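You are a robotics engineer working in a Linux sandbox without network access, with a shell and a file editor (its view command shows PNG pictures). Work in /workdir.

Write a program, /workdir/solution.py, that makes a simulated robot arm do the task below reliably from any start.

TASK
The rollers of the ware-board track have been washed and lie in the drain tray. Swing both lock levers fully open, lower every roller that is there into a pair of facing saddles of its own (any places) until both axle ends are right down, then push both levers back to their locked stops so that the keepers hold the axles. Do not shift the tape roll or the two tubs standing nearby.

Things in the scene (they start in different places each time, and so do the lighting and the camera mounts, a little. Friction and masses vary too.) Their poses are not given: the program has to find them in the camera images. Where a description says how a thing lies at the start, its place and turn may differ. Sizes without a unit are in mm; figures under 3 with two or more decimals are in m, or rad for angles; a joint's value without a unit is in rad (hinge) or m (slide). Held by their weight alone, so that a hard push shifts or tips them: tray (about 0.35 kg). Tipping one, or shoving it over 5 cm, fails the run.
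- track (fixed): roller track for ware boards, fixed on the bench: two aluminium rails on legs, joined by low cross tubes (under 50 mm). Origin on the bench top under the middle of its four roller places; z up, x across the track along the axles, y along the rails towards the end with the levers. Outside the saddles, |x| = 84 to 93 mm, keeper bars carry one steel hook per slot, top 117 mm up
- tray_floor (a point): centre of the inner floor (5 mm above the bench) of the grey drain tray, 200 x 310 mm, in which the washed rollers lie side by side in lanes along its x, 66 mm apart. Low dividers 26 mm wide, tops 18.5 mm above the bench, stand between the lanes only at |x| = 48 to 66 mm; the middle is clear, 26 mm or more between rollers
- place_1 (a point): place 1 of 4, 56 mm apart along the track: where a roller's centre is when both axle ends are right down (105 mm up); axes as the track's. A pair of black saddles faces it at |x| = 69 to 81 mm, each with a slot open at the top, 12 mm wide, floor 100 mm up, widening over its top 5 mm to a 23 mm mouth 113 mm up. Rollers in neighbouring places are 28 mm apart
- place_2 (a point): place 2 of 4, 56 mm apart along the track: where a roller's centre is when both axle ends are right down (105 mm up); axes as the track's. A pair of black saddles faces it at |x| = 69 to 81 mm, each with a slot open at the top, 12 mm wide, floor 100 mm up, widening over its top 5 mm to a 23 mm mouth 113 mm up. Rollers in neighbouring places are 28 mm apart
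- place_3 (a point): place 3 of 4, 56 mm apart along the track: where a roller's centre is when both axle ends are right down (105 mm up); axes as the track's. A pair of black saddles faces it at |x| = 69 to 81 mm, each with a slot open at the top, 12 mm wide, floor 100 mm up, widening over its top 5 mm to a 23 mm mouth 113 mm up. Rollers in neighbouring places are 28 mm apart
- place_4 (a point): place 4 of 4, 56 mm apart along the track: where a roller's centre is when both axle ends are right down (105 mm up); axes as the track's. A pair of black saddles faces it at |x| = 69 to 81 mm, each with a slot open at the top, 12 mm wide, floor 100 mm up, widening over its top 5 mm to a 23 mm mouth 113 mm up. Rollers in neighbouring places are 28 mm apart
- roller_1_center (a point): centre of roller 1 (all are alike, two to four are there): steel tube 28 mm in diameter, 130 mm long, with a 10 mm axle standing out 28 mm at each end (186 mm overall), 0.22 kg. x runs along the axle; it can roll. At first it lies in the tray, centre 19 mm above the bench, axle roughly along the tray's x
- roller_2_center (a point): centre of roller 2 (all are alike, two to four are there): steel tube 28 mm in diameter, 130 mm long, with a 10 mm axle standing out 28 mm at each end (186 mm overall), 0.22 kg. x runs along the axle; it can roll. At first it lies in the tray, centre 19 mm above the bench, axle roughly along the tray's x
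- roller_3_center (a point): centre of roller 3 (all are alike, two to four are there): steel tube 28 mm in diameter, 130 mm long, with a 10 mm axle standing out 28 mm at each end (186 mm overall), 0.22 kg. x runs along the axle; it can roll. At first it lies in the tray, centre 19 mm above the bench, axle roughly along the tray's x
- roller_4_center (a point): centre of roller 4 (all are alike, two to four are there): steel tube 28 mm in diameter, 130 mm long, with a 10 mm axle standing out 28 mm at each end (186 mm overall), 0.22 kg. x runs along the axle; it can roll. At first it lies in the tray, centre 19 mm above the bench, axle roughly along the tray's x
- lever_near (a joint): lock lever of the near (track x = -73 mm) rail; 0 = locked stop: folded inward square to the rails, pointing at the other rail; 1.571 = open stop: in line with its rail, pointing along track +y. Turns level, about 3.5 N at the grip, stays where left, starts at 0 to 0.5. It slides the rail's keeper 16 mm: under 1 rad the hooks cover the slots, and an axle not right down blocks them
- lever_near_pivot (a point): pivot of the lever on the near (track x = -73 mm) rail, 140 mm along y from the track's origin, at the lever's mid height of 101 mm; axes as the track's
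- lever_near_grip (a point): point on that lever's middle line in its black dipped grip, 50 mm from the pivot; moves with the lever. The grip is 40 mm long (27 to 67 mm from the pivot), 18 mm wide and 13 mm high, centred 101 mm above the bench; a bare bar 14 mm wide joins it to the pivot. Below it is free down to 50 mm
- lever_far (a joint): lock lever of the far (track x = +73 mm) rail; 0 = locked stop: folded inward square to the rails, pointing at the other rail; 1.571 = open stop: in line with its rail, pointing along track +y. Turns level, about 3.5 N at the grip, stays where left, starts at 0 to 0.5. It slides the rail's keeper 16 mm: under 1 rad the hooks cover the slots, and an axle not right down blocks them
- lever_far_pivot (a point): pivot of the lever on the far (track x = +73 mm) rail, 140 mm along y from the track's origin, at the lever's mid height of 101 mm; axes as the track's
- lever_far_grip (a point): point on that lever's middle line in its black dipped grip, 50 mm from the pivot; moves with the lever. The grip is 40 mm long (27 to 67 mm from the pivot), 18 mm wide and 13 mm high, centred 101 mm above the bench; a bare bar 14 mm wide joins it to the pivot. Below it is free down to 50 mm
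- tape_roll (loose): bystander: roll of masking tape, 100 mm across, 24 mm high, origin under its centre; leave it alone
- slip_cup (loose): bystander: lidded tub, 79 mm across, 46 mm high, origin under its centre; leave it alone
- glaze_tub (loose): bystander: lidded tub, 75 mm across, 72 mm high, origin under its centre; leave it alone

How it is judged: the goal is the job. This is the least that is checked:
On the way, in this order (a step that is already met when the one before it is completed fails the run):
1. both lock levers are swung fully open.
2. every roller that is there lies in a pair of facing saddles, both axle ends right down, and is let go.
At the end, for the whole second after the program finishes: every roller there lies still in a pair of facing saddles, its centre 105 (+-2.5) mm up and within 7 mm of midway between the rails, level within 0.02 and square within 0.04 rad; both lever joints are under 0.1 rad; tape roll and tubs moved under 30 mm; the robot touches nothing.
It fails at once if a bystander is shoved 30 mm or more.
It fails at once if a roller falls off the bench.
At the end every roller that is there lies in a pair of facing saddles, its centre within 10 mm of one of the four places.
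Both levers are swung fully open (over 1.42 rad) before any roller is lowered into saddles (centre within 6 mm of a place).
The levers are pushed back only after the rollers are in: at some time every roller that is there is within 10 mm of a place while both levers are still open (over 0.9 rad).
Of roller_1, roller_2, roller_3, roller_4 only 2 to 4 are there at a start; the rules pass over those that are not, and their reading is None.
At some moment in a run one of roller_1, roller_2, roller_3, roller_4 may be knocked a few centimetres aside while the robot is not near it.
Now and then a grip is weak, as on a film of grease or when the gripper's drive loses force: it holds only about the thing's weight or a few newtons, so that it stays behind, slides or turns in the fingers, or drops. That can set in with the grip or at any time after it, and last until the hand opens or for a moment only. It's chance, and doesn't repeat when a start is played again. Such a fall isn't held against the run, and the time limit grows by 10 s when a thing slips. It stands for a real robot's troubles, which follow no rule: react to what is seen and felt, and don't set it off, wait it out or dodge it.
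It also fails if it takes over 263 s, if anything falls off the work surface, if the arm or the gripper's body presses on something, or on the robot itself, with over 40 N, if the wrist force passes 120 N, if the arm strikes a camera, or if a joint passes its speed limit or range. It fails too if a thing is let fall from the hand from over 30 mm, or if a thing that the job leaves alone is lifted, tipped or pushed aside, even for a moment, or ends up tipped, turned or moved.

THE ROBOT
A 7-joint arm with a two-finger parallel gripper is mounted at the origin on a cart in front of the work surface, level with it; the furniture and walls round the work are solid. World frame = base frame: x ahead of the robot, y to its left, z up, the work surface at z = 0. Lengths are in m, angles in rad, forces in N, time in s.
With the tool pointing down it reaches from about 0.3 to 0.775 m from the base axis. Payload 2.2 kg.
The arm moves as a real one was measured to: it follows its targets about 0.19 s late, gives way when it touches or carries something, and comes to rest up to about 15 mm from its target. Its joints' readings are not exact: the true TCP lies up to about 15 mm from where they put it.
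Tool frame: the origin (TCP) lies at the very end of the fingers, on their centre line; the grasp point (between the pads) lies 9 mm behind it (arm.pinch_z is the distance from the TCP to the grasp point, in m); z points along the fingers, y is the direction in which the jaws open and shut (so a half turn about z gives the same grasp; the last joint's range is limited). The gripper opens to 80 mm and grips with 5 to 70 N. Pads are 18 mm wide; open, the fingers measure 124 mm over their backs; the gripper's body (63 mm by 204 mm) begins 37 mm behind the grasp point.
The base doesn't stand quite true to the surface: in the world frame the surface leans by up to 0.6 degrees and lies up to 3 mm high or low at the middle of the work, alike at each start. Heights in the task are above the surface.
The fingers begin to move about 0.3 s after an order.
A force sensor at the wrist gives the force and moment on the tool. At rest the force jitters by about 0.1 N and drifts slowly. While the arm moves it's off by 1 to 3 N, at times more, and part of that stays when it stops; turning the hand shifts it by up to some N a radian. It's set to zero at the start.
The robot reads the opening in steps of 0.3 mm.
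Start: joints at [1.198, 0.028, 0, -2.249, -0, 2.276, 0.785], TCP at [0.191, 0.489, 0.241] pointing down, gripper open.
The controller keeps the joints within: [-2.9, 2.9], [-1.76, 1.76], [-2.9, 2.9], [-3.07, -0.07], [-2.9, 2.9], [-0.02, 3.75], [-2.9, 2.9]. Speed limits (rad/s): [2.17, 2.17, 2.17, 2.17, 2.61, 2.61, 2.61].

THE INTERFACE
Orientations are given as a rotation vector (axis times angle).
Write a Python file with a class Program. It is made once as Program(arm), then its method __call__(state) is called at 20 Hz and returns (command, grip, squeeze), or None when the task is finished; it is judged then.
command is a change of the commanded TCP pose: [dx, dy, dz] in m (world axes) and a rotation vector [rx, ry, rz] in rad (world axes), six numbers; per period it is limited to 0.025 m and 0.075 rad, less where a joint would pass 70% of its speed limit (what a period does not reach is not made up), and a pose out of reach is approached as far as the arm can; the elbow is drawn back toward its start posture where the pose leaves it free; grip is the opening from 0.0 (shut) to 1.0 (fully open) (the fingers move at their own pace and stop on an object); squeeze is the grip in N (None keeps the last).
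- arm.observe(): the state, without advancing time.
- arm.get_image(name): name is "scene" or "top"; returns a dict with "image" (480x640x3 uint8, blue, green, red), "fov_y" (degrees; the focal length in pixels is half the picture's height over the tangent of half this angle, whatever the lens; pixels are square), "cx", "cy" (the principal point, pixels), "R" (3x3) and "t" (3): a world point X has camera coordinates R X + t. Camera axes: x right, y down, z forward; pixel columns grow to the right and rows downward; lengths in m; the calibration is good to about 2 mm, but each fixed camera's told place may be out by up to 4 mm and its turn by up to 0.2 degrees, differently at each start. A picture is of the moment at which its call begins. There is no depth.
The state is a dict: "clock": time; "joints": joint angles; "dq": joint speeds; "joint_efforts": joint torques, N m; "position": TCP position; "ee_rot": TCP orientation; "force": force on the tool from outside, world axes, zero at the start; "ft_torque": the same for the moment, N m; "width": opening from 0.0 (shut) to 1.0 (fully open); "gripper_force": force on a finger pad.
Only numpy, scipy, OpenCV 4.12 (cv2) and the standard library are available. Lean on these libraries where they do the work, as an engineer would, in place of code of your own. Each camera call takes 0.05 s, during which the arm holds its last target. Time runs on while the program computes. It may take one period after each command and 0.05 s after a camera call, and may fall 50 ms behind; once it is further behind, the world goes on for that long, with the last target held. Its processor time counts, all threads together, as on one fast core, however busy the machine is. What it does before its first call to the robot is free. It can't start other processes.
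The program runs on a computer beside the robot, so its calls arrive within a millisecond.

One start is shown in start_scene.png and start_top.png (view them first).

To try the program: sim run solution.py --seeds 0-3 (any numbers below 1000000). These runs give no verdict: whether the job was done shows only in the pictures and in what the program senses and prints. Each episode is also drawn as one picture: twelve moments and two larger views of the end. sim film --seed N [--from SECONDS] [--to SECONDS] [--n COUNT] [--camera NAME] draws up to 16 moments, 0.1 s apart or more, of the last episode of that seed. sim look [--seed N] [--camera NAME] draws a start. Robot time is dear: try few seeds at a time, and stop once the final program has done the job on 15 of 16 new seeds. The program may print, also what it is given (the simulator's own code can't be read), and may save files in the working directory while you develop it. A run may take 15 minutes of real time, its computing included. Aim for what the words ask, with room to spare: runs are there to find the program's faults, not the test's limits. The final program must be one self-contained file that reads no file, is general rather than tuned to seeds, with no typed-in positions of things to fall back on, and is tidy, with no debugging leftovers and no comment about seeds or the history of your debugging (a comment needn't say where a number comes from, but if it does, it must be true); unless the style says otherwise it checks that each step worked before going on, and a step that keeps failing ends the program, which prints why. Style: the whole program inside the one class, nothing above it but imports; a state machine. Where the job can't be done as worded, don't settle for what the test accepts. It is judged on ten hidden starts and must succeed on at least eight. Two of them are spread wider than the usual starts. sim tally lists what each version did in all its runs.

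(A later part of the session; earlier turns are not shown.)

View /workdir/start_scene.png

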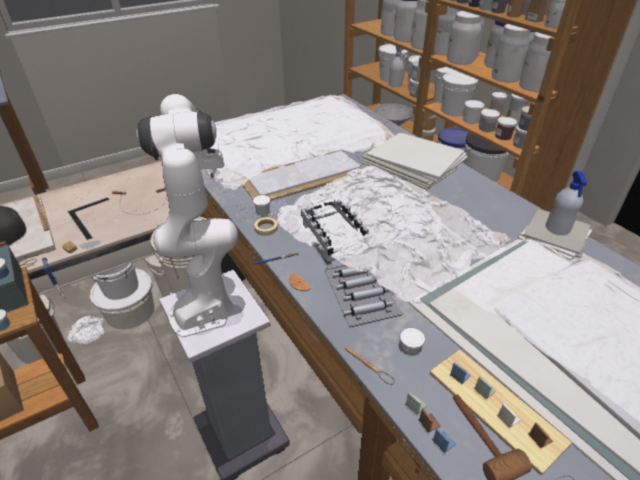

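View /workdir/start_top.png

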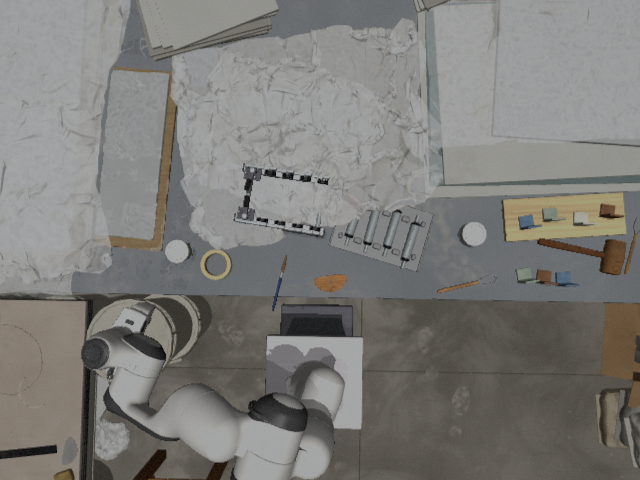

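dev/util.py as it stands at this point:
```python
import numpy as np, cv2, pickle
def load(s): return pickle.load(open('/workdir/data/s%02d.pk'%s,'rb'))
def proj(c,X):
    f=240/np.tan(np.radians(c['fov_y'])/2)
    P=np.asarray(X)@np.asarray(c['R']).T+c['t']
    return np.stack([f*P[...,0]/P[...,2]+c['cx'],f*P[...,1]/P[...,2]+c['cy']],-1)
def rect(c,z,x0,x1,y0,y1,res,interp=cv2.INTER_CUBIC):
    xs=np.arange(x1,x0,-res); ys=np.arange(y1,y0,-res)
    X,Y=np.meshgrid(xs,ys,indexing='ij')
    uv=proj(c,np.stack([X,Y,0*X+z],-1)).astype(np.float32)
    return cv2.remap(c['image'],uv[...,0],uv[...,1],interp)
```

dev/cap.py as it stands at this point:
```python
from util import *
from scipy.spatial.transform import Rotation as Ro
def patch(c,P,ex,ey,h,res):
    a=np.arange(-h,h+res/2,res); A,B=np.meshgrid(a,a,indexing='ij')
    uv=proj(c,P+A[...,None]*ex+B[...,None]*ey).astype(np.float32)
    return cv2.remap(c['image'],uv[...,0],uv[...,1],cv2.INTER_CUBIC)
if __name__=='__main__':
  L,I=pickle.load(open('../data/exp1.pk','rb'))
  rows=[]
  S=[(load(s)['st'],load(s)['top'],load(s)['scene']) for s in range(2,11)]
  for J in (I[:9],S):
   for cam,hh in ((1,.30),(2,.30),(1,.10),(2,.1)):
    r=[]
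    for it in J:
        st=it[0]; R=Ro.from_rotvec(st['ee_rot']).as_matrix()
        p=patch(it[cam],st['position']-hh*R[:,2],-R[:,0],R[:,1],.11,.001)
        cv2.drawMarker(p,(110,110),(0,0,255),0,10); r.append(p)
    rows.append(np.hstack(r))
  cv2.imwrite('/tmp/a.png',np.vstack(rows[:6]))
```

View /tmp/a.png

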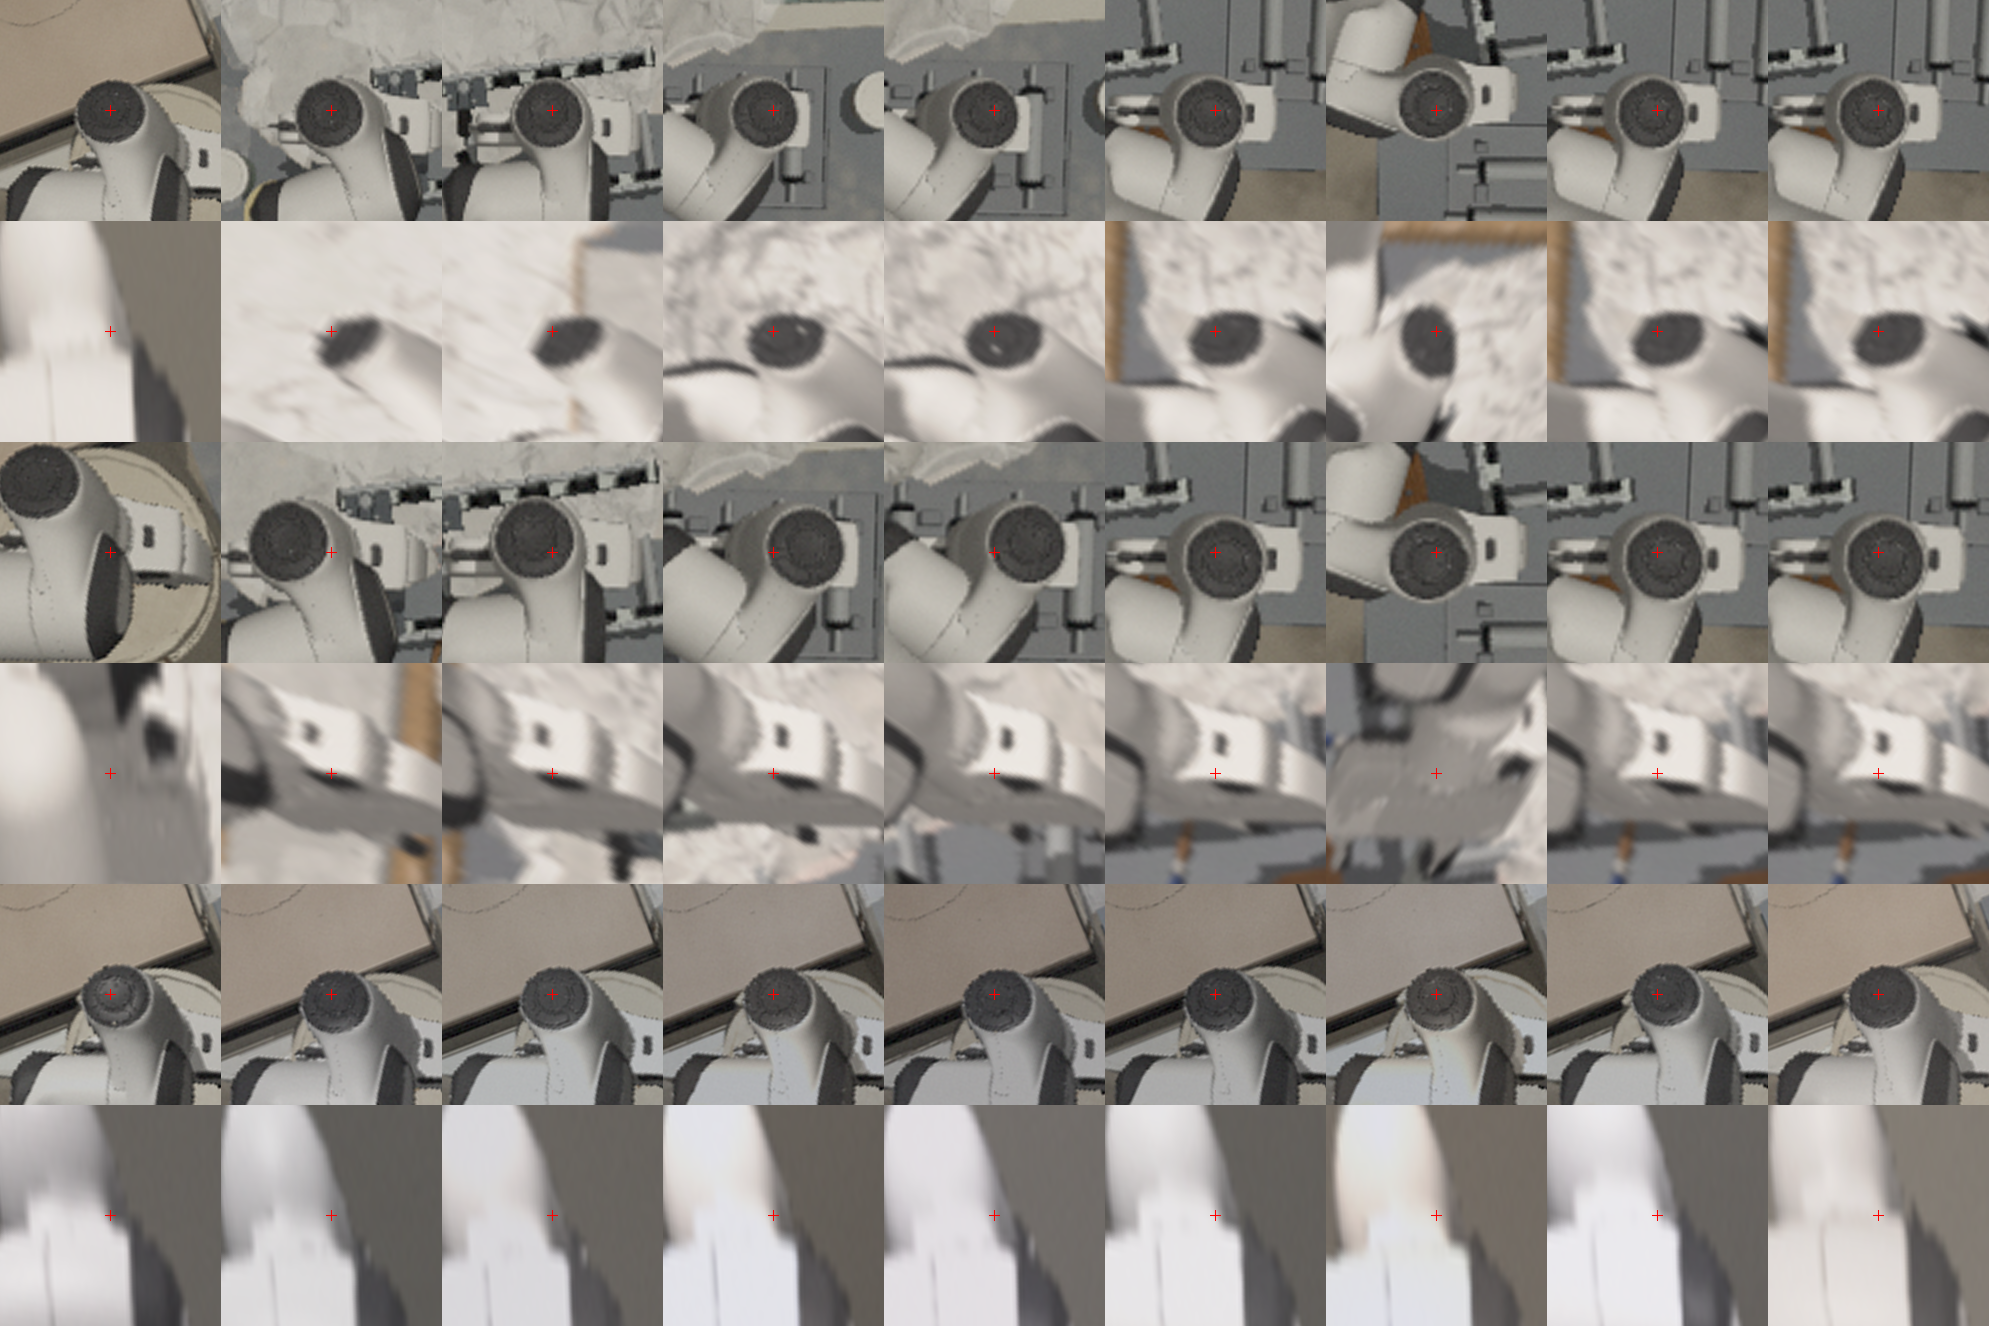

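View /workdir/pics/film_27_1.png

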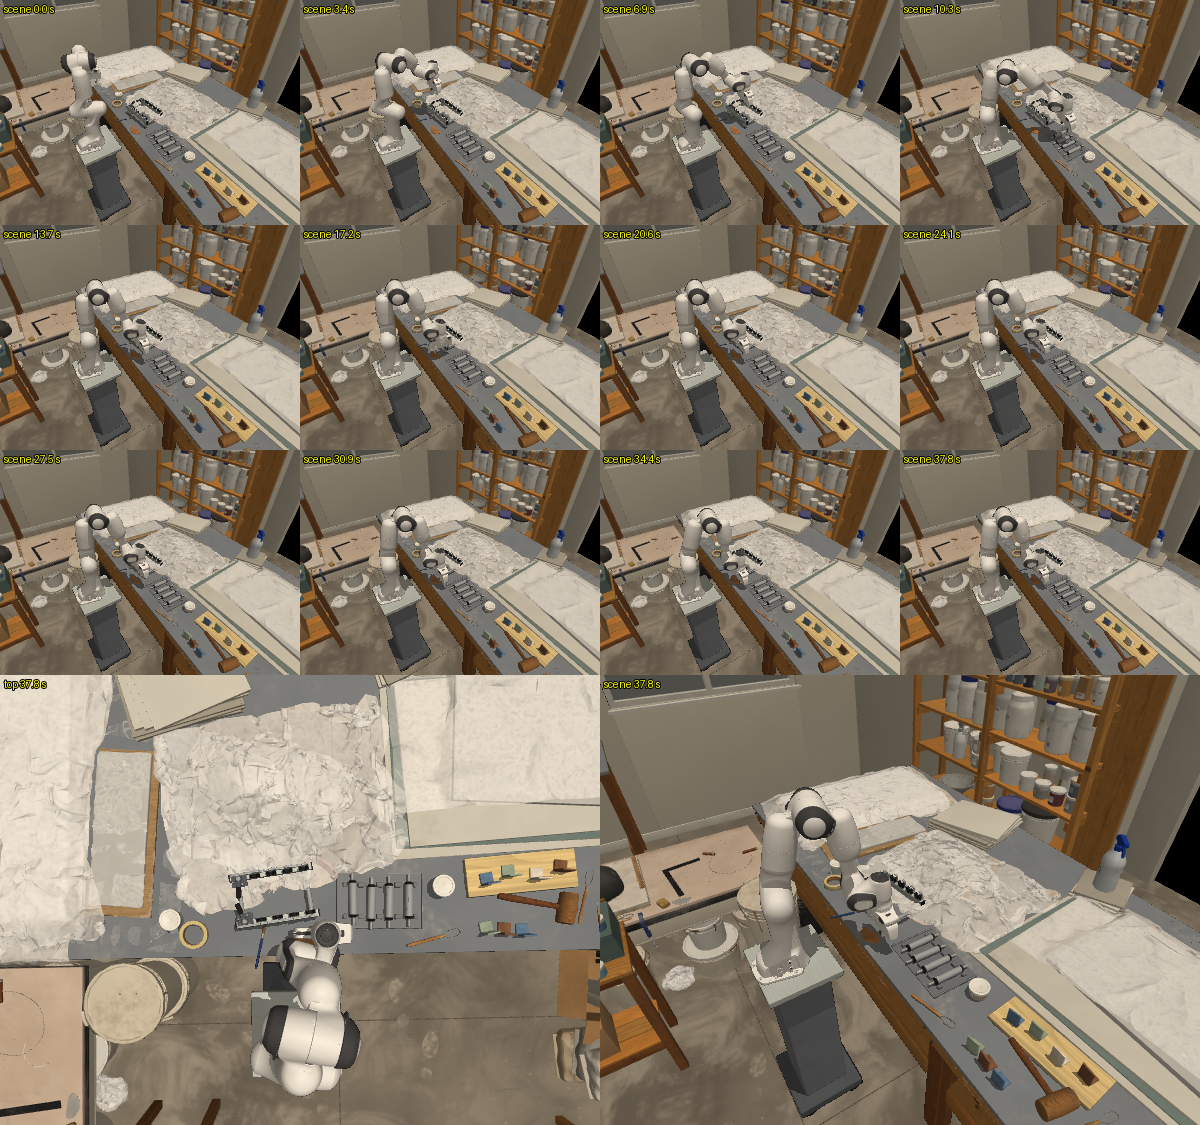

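```bash
cd /workdir/dev; cat > trk.py <<'E'
from util import *
from scipy.optimize import minimize
from scipy.ndimage import map_coordinates
import time
def pts():
    P=[];V=[]
    def box(x0,x1,y0,y1,z,v):
        for s in(-1,1):
            for x in np.arange(x0,x1+.1,2):
                for y in np.arange(y0,y1+.1,2): P.append((s*x,y,z));V.append(v)
    for c in(-84,-28,28,84):
        box(70,80,c-15,c+15,110,-1); box(84,90,c-28,c+26,112,.6)
    for c in(-56,0,56): box(68,80,c-8,c+8,100,1)
    return np.array(P)/1e3,np.array(V,float)
P,V=pts(); V=(V-V.mean())/V.std()
def Rz(a): return np.array([[np.cos(a),-np.sin(a),0],[np.sin(a),np.cos(a),0],[0,0,1]])
def find(c):
    g=np.log(c['image'].mean(2)+10).astype(np.float32); cc=dict(c,image=g)
    r=.003; im=rect(cc,.11,.2,.9,-.5,.6,r,1); best=(-9,)
    for a in np.arange(-.6,.6,.03):
        Q=P@Rz(a).T; T=np.zeros((101,101),np.float32)
        np.add.at(T,(np.round(50-Q[:,0]/r).astype(int),np.round(50-Q[:,1]/r).astype(int)),V)
        s=cv2.filter2D(im,-1,T); _,m,_,l=cv2.minMaxLoc(s)
        if m>best[0]: best=(m,.9-l[1]*r,.6-l[0]*r,a)
    def f(p):
        uv=proj(c,P@Rz(p[2]/100).T+[p[0]/1e3,p[1]/1e3,0]); v=map_coordinates(g,uv.T[::-1],order=1)
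        return -np.corrcoef(v,V)[0,1]
    p0=np.array(best[1:])*[1e3,1e3,100]
    o=minimize(f,p0,method='Nelder-Mead',options=dict(initial_simplex=p0+np.r_[np.zeros((1,3)),2*np.eye(3)],xatol=.05,fatol=1e-4))
    return o.x/[1e3,1e3,100],-o.fun
if __name__=='__main__':
    from cap import patch
    A=[];B=[]
    for s in range(24):
        d=load(s); p,sc=find(d['top']); print(s,p.round(4),round(sc,2))
        R=Rz(p[2]); A.append(patch(d['top'],np.r_[p[:2],.108]+R[:,1]*.02,-R[:,0],-R[:,1],.17,.00025)[200:-200])
        B.append(patch(d['scene'],np.r_[p[:2],.108]+R[:,1]*.02,-R[:,0],-R[:,1],.17,.00025)[200:-200])
    m=np.mean(A,0); m=np.clip(m*1.3,0,255).astype(np.uint8)
    for y in range(-140,190,20): cv2.line(m,(680-(y-20)*4,470),(680-(y-20)*4,490),(0,0,255)); cv2.putText(m,str(y),(680-(y-20)*4-10,505),0,.4,(0,0,255))
    for x in range(-100,101,10): cv2.line(m,(1320,480-x*4),(1340,480-x*4),(0,0,255)); cv2.putText(m,str(x),(1285,484-x*4),0,.4,(0,0,255))
    cv2.imwrite('/tmp/a.png',m)
E
python3 trk.py
```

View /tmp/a.png

```text
0 [ 0.5778  0.1216 -0.1456] 0.91
1 [0.492 0.042 0.134] 0.93
2 [ 0.5698  0.1174 -0.1228] 0.87
3 [0.5232 0.0377 0.024 ] 0.89
4 [ 0.5093  0.0691 -0.1276] 0.91
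5 [ 0.5753  0.0171 -0.0677] 0.91
6 [ 0.5701  0.0617 -0.0381] 0.95
7 [ 0.5246  0.0439 -0.08  ] 0.9
8 [0.4756 0.1153 0.083 ] 0.9
9 [0.5151 0.0815 0.0793] 0.93
10 [ 0.5398  0.0715 -0.1053] 0.94
11 [ 0.5158  0.0493 -0.1391] 0.9
12 [ 0.481   0.1589 -0.1007] 0.9
13 [ 0.5561  0.1562 -0.0722] 0.94
14 [0.4892 0.0118 0.1111] 0.93
15 [ 0.4778  0.0874 -0.1375] 0.92
16 [ 0.4688  0.0828 -0.0475] 0.93
17 [ 0.5599  0.0458 -0.0399] 0.94
18 [ 0.4882  0.114  -0.1268] 0.91
19 [ 0.5383  0.1397 -0.1322] 0.93
20 [0.5632 0.0338 0.008 ] 0.9
21 [ 0.5926  0.0209 -0.1273] 0.93
22 [0.4926 0.1255 0.0435] 0.9
23 [ 0.5108  0.0087 -0.1203] 0.91
```

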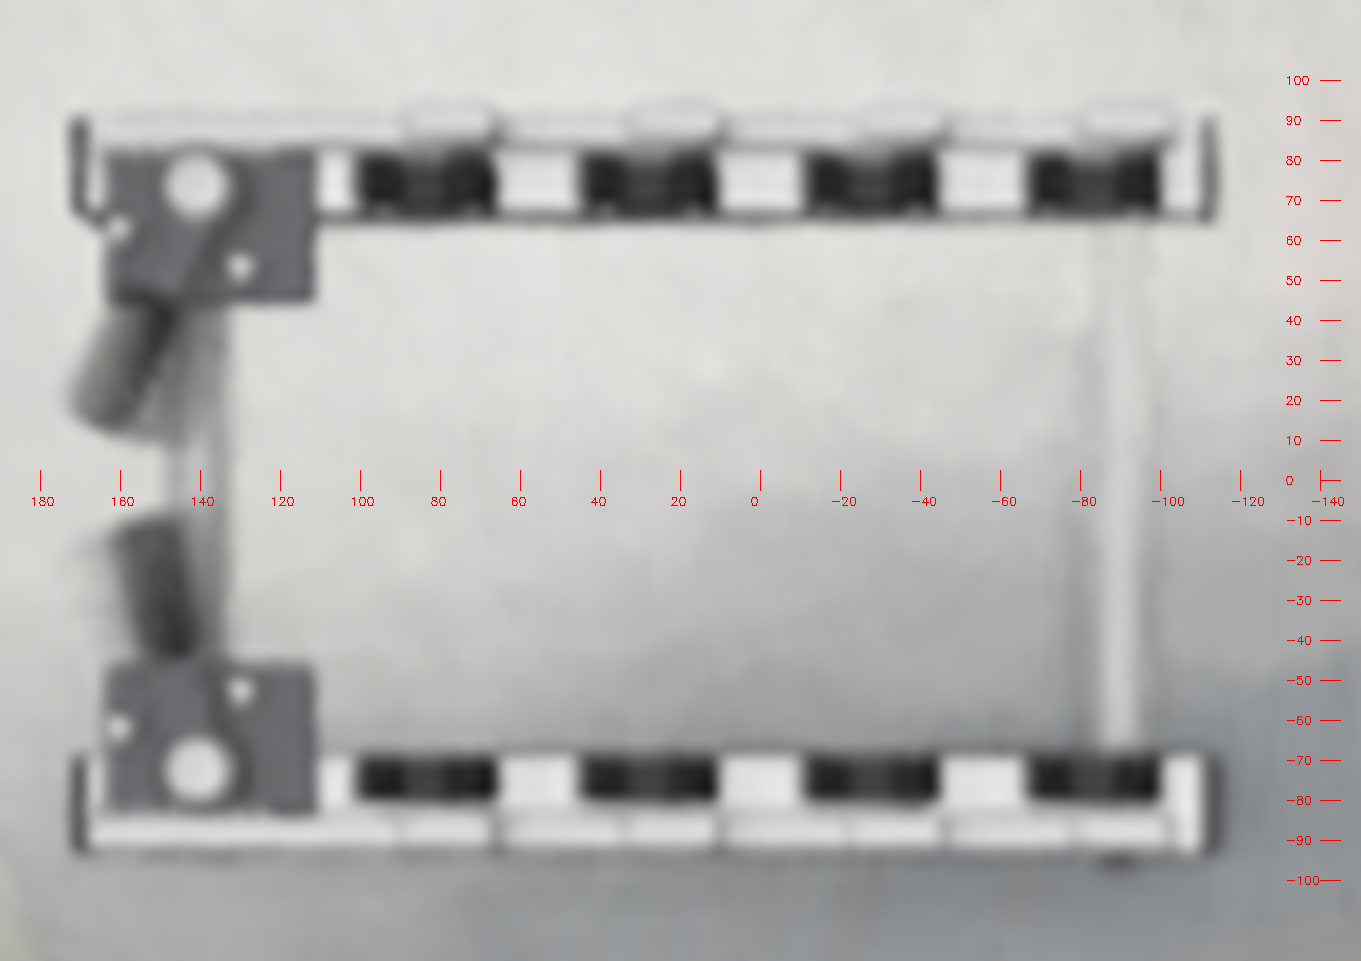

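```bash
cd /workdir; time (for s in $(seq 100 179); do sim look --seed $s --camera top >/dev/null; done); python3 -c "
import cv2,numpy as np
ims=[cv2.imread('pics/look_%d.png'%s)[150:300,190:490] for s in range(100,180)]
for s,i in enumerate(ims): cv2.putText(i,str(100+s),(2,12),0,.4,(0,0,255))
for k in (0,1): cv2.imwrite('/tmp/%s.png'%'ab'[k],cv2.resize(np.vstack([np.hstack(ims[i:i+5]) for i in range(40*k,40*k+40,5)]),None,fx=1.3,fy=1.3,interpolation=2))
"; sim tally
```

View /tmp/a.png

View /tmp/b.png

```text
version 1, dev/grab.py: 2 runs, on seeds 0-1; peak wrist force 0 N, highest fall 0 mm, largest shift of a thing to be left alone 0 mm
version 2, dev/grab.py: 24 runs, on seeds 0-23; peak wrist force 0 N, highest fall 0 mm, largest shift of a thing to be left alone 0 mm
version 3, dev/exp1.py: 1 runs, on seeds 1; peak wrist force 12 N, highest fall 0 mm, largest shift of a thing to be left alone 0 mm
The program as it stands hasn't run.

real	3m26.270s
user	0m1.839s
sys	0m0.430s
[ WARN:0@0.007] global loadsave.cpp:275 findDecoder imread_('pics/look_100.png'): can't open/read file: check file path/integrity
Traceback (most recent call last):
  File "<string>", line 3, in <module>
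    ims=[cv2.imread('pics/look_%d.png'%s)[150:300,190:490] for s in range(100,180)]
         ~~~~~~~~~~~~~~~~~~~~~~~~~~~~~~~~^^^^^^^^^^^^^^^^^
TypeError: 'NoneType' object is not subscriptable
```

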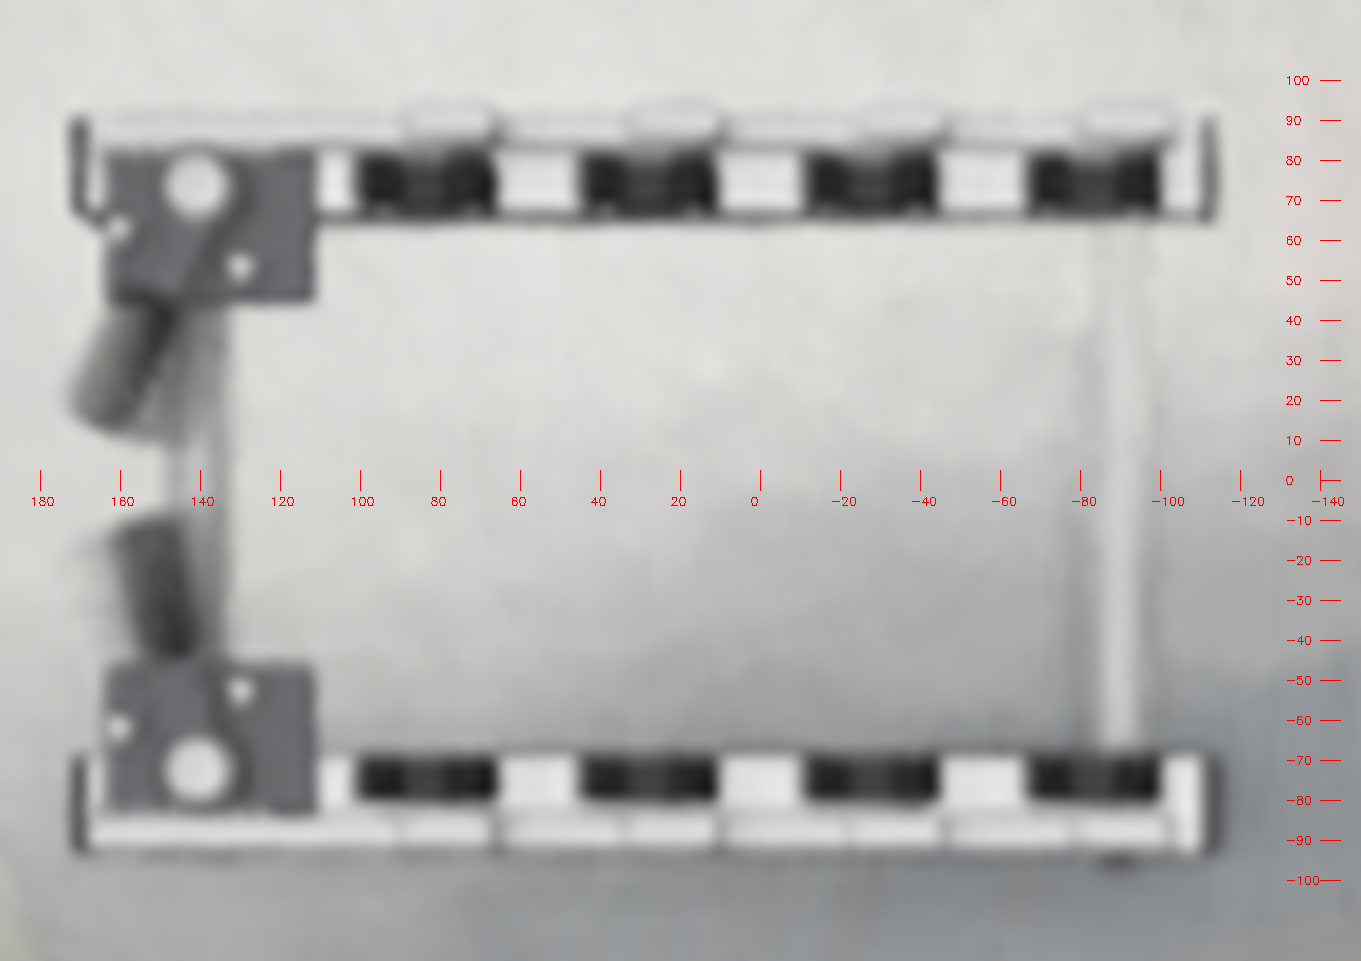

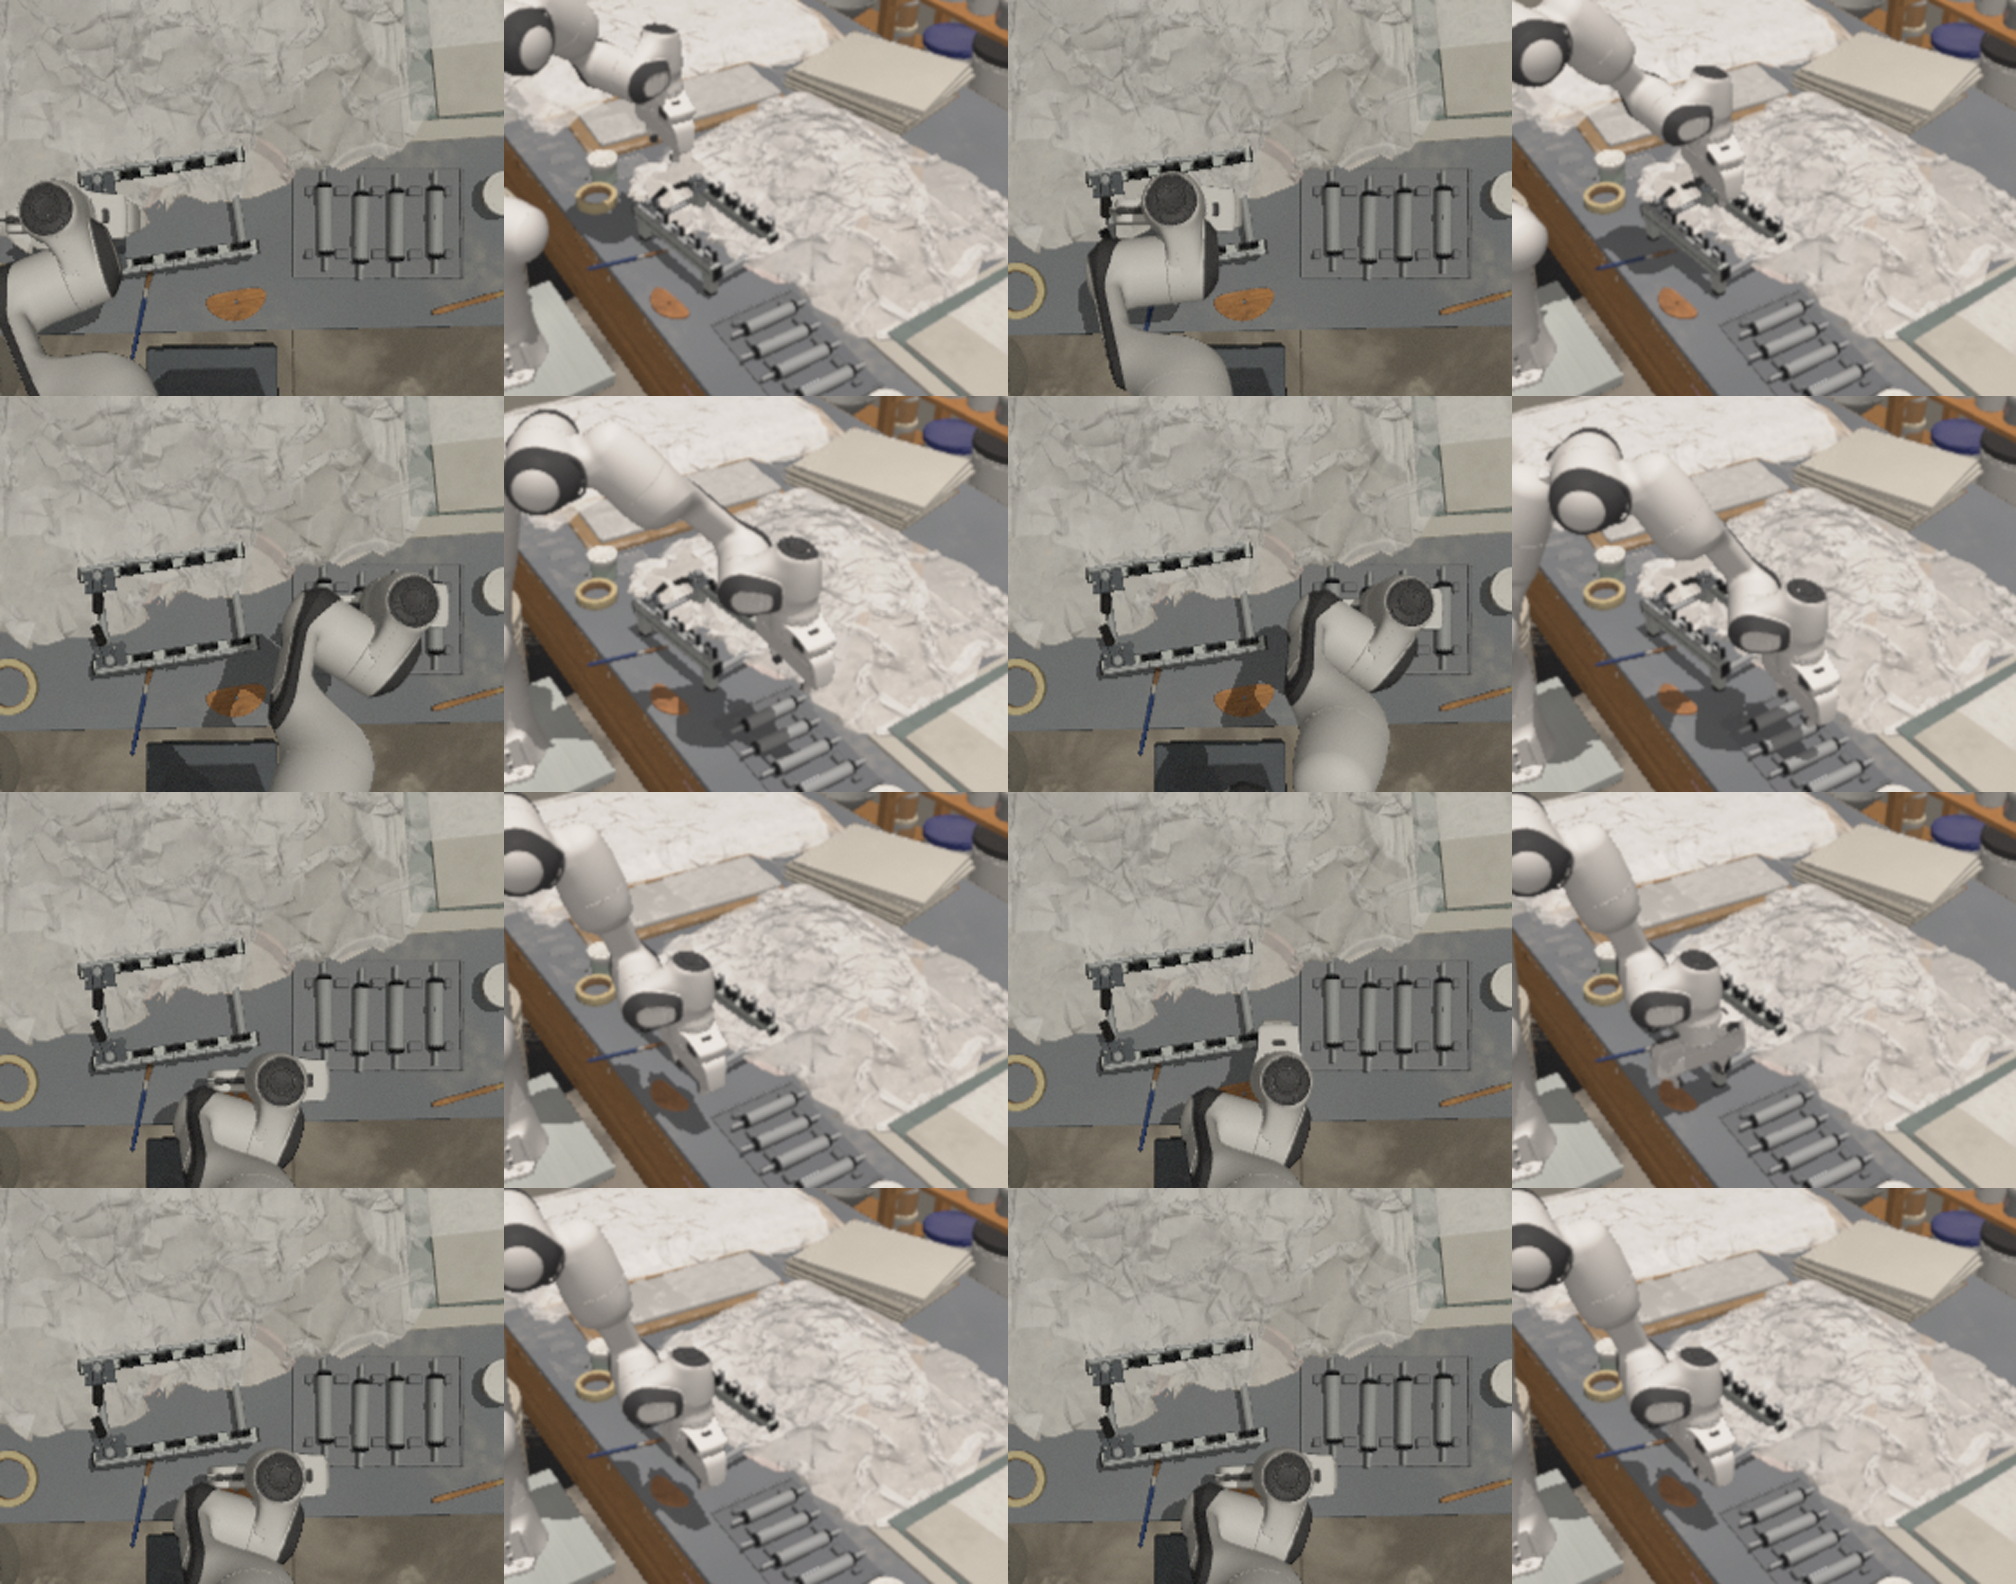

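```bash
cd /workdir; ls pics | head -100 | tr '\n' ' '; python3 -c "
import cv2,numpy as np,glob,re
fs=sorted(glob.glob('pics/look_*.png'),key=lambda f:int(re.findall(r'\d+',f)[0]))[-80:]
ims=[cv2.imread(f)[150:300,190:490] for f in fs]
for s,i in enumerate(ims): cv2.putText(i,str(100+s),(2,12),0,.4,(0,0,255))
for k in (0,1): cv2.imwrite('/tmp/%s.png'%'ab'[k],cv2.resize(np.vstack([np.hstack(ims[i:i+5]) for i in range(40*k,40*k+40,5)]),None,fx=1.3,fy=1.3,interpolation=2))
"
```

View /tmp/a.png

View /tmp/b.png

```text
film_27_1.png look_1.png look_10.png look_11.png look_12.png look_13.png look_14.png look_15.png look_16.png look_17.png look_18.png look_19.png look_2.png look_20.png look_21.png look_22.png look_23.png look_24.png look_25.png look_26.png look_27.png look_28.png look_29.png look_3.png look_30.png look_31.png look_32.png look_33.png look_34.png look_35.png look_36.png look_37.png look_38.png look_39.png look_4.png look_40.png look_41.png look_42.png look_43.png look_44.png look_45.png look_46.png look_47.png look_48.png look_49.png look_5.png look_50.png look_51.png look_52.png look_53.png look_54.png look_55.png look_56.png look_57.png look_58.png look_59.png look_6.png look_60.png look_61.png look_62.png look_63.png look_64.png look_65.png look_66.png look_67.png look_68.png look_69.png look_7.png look_70.png look_71.png look_72.png look_73.png look_74.png look_75.png look_76.png look_77.png look_78.png look_79.png look_8.png look_80.png look_81.png look_82.png look_9.png
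```

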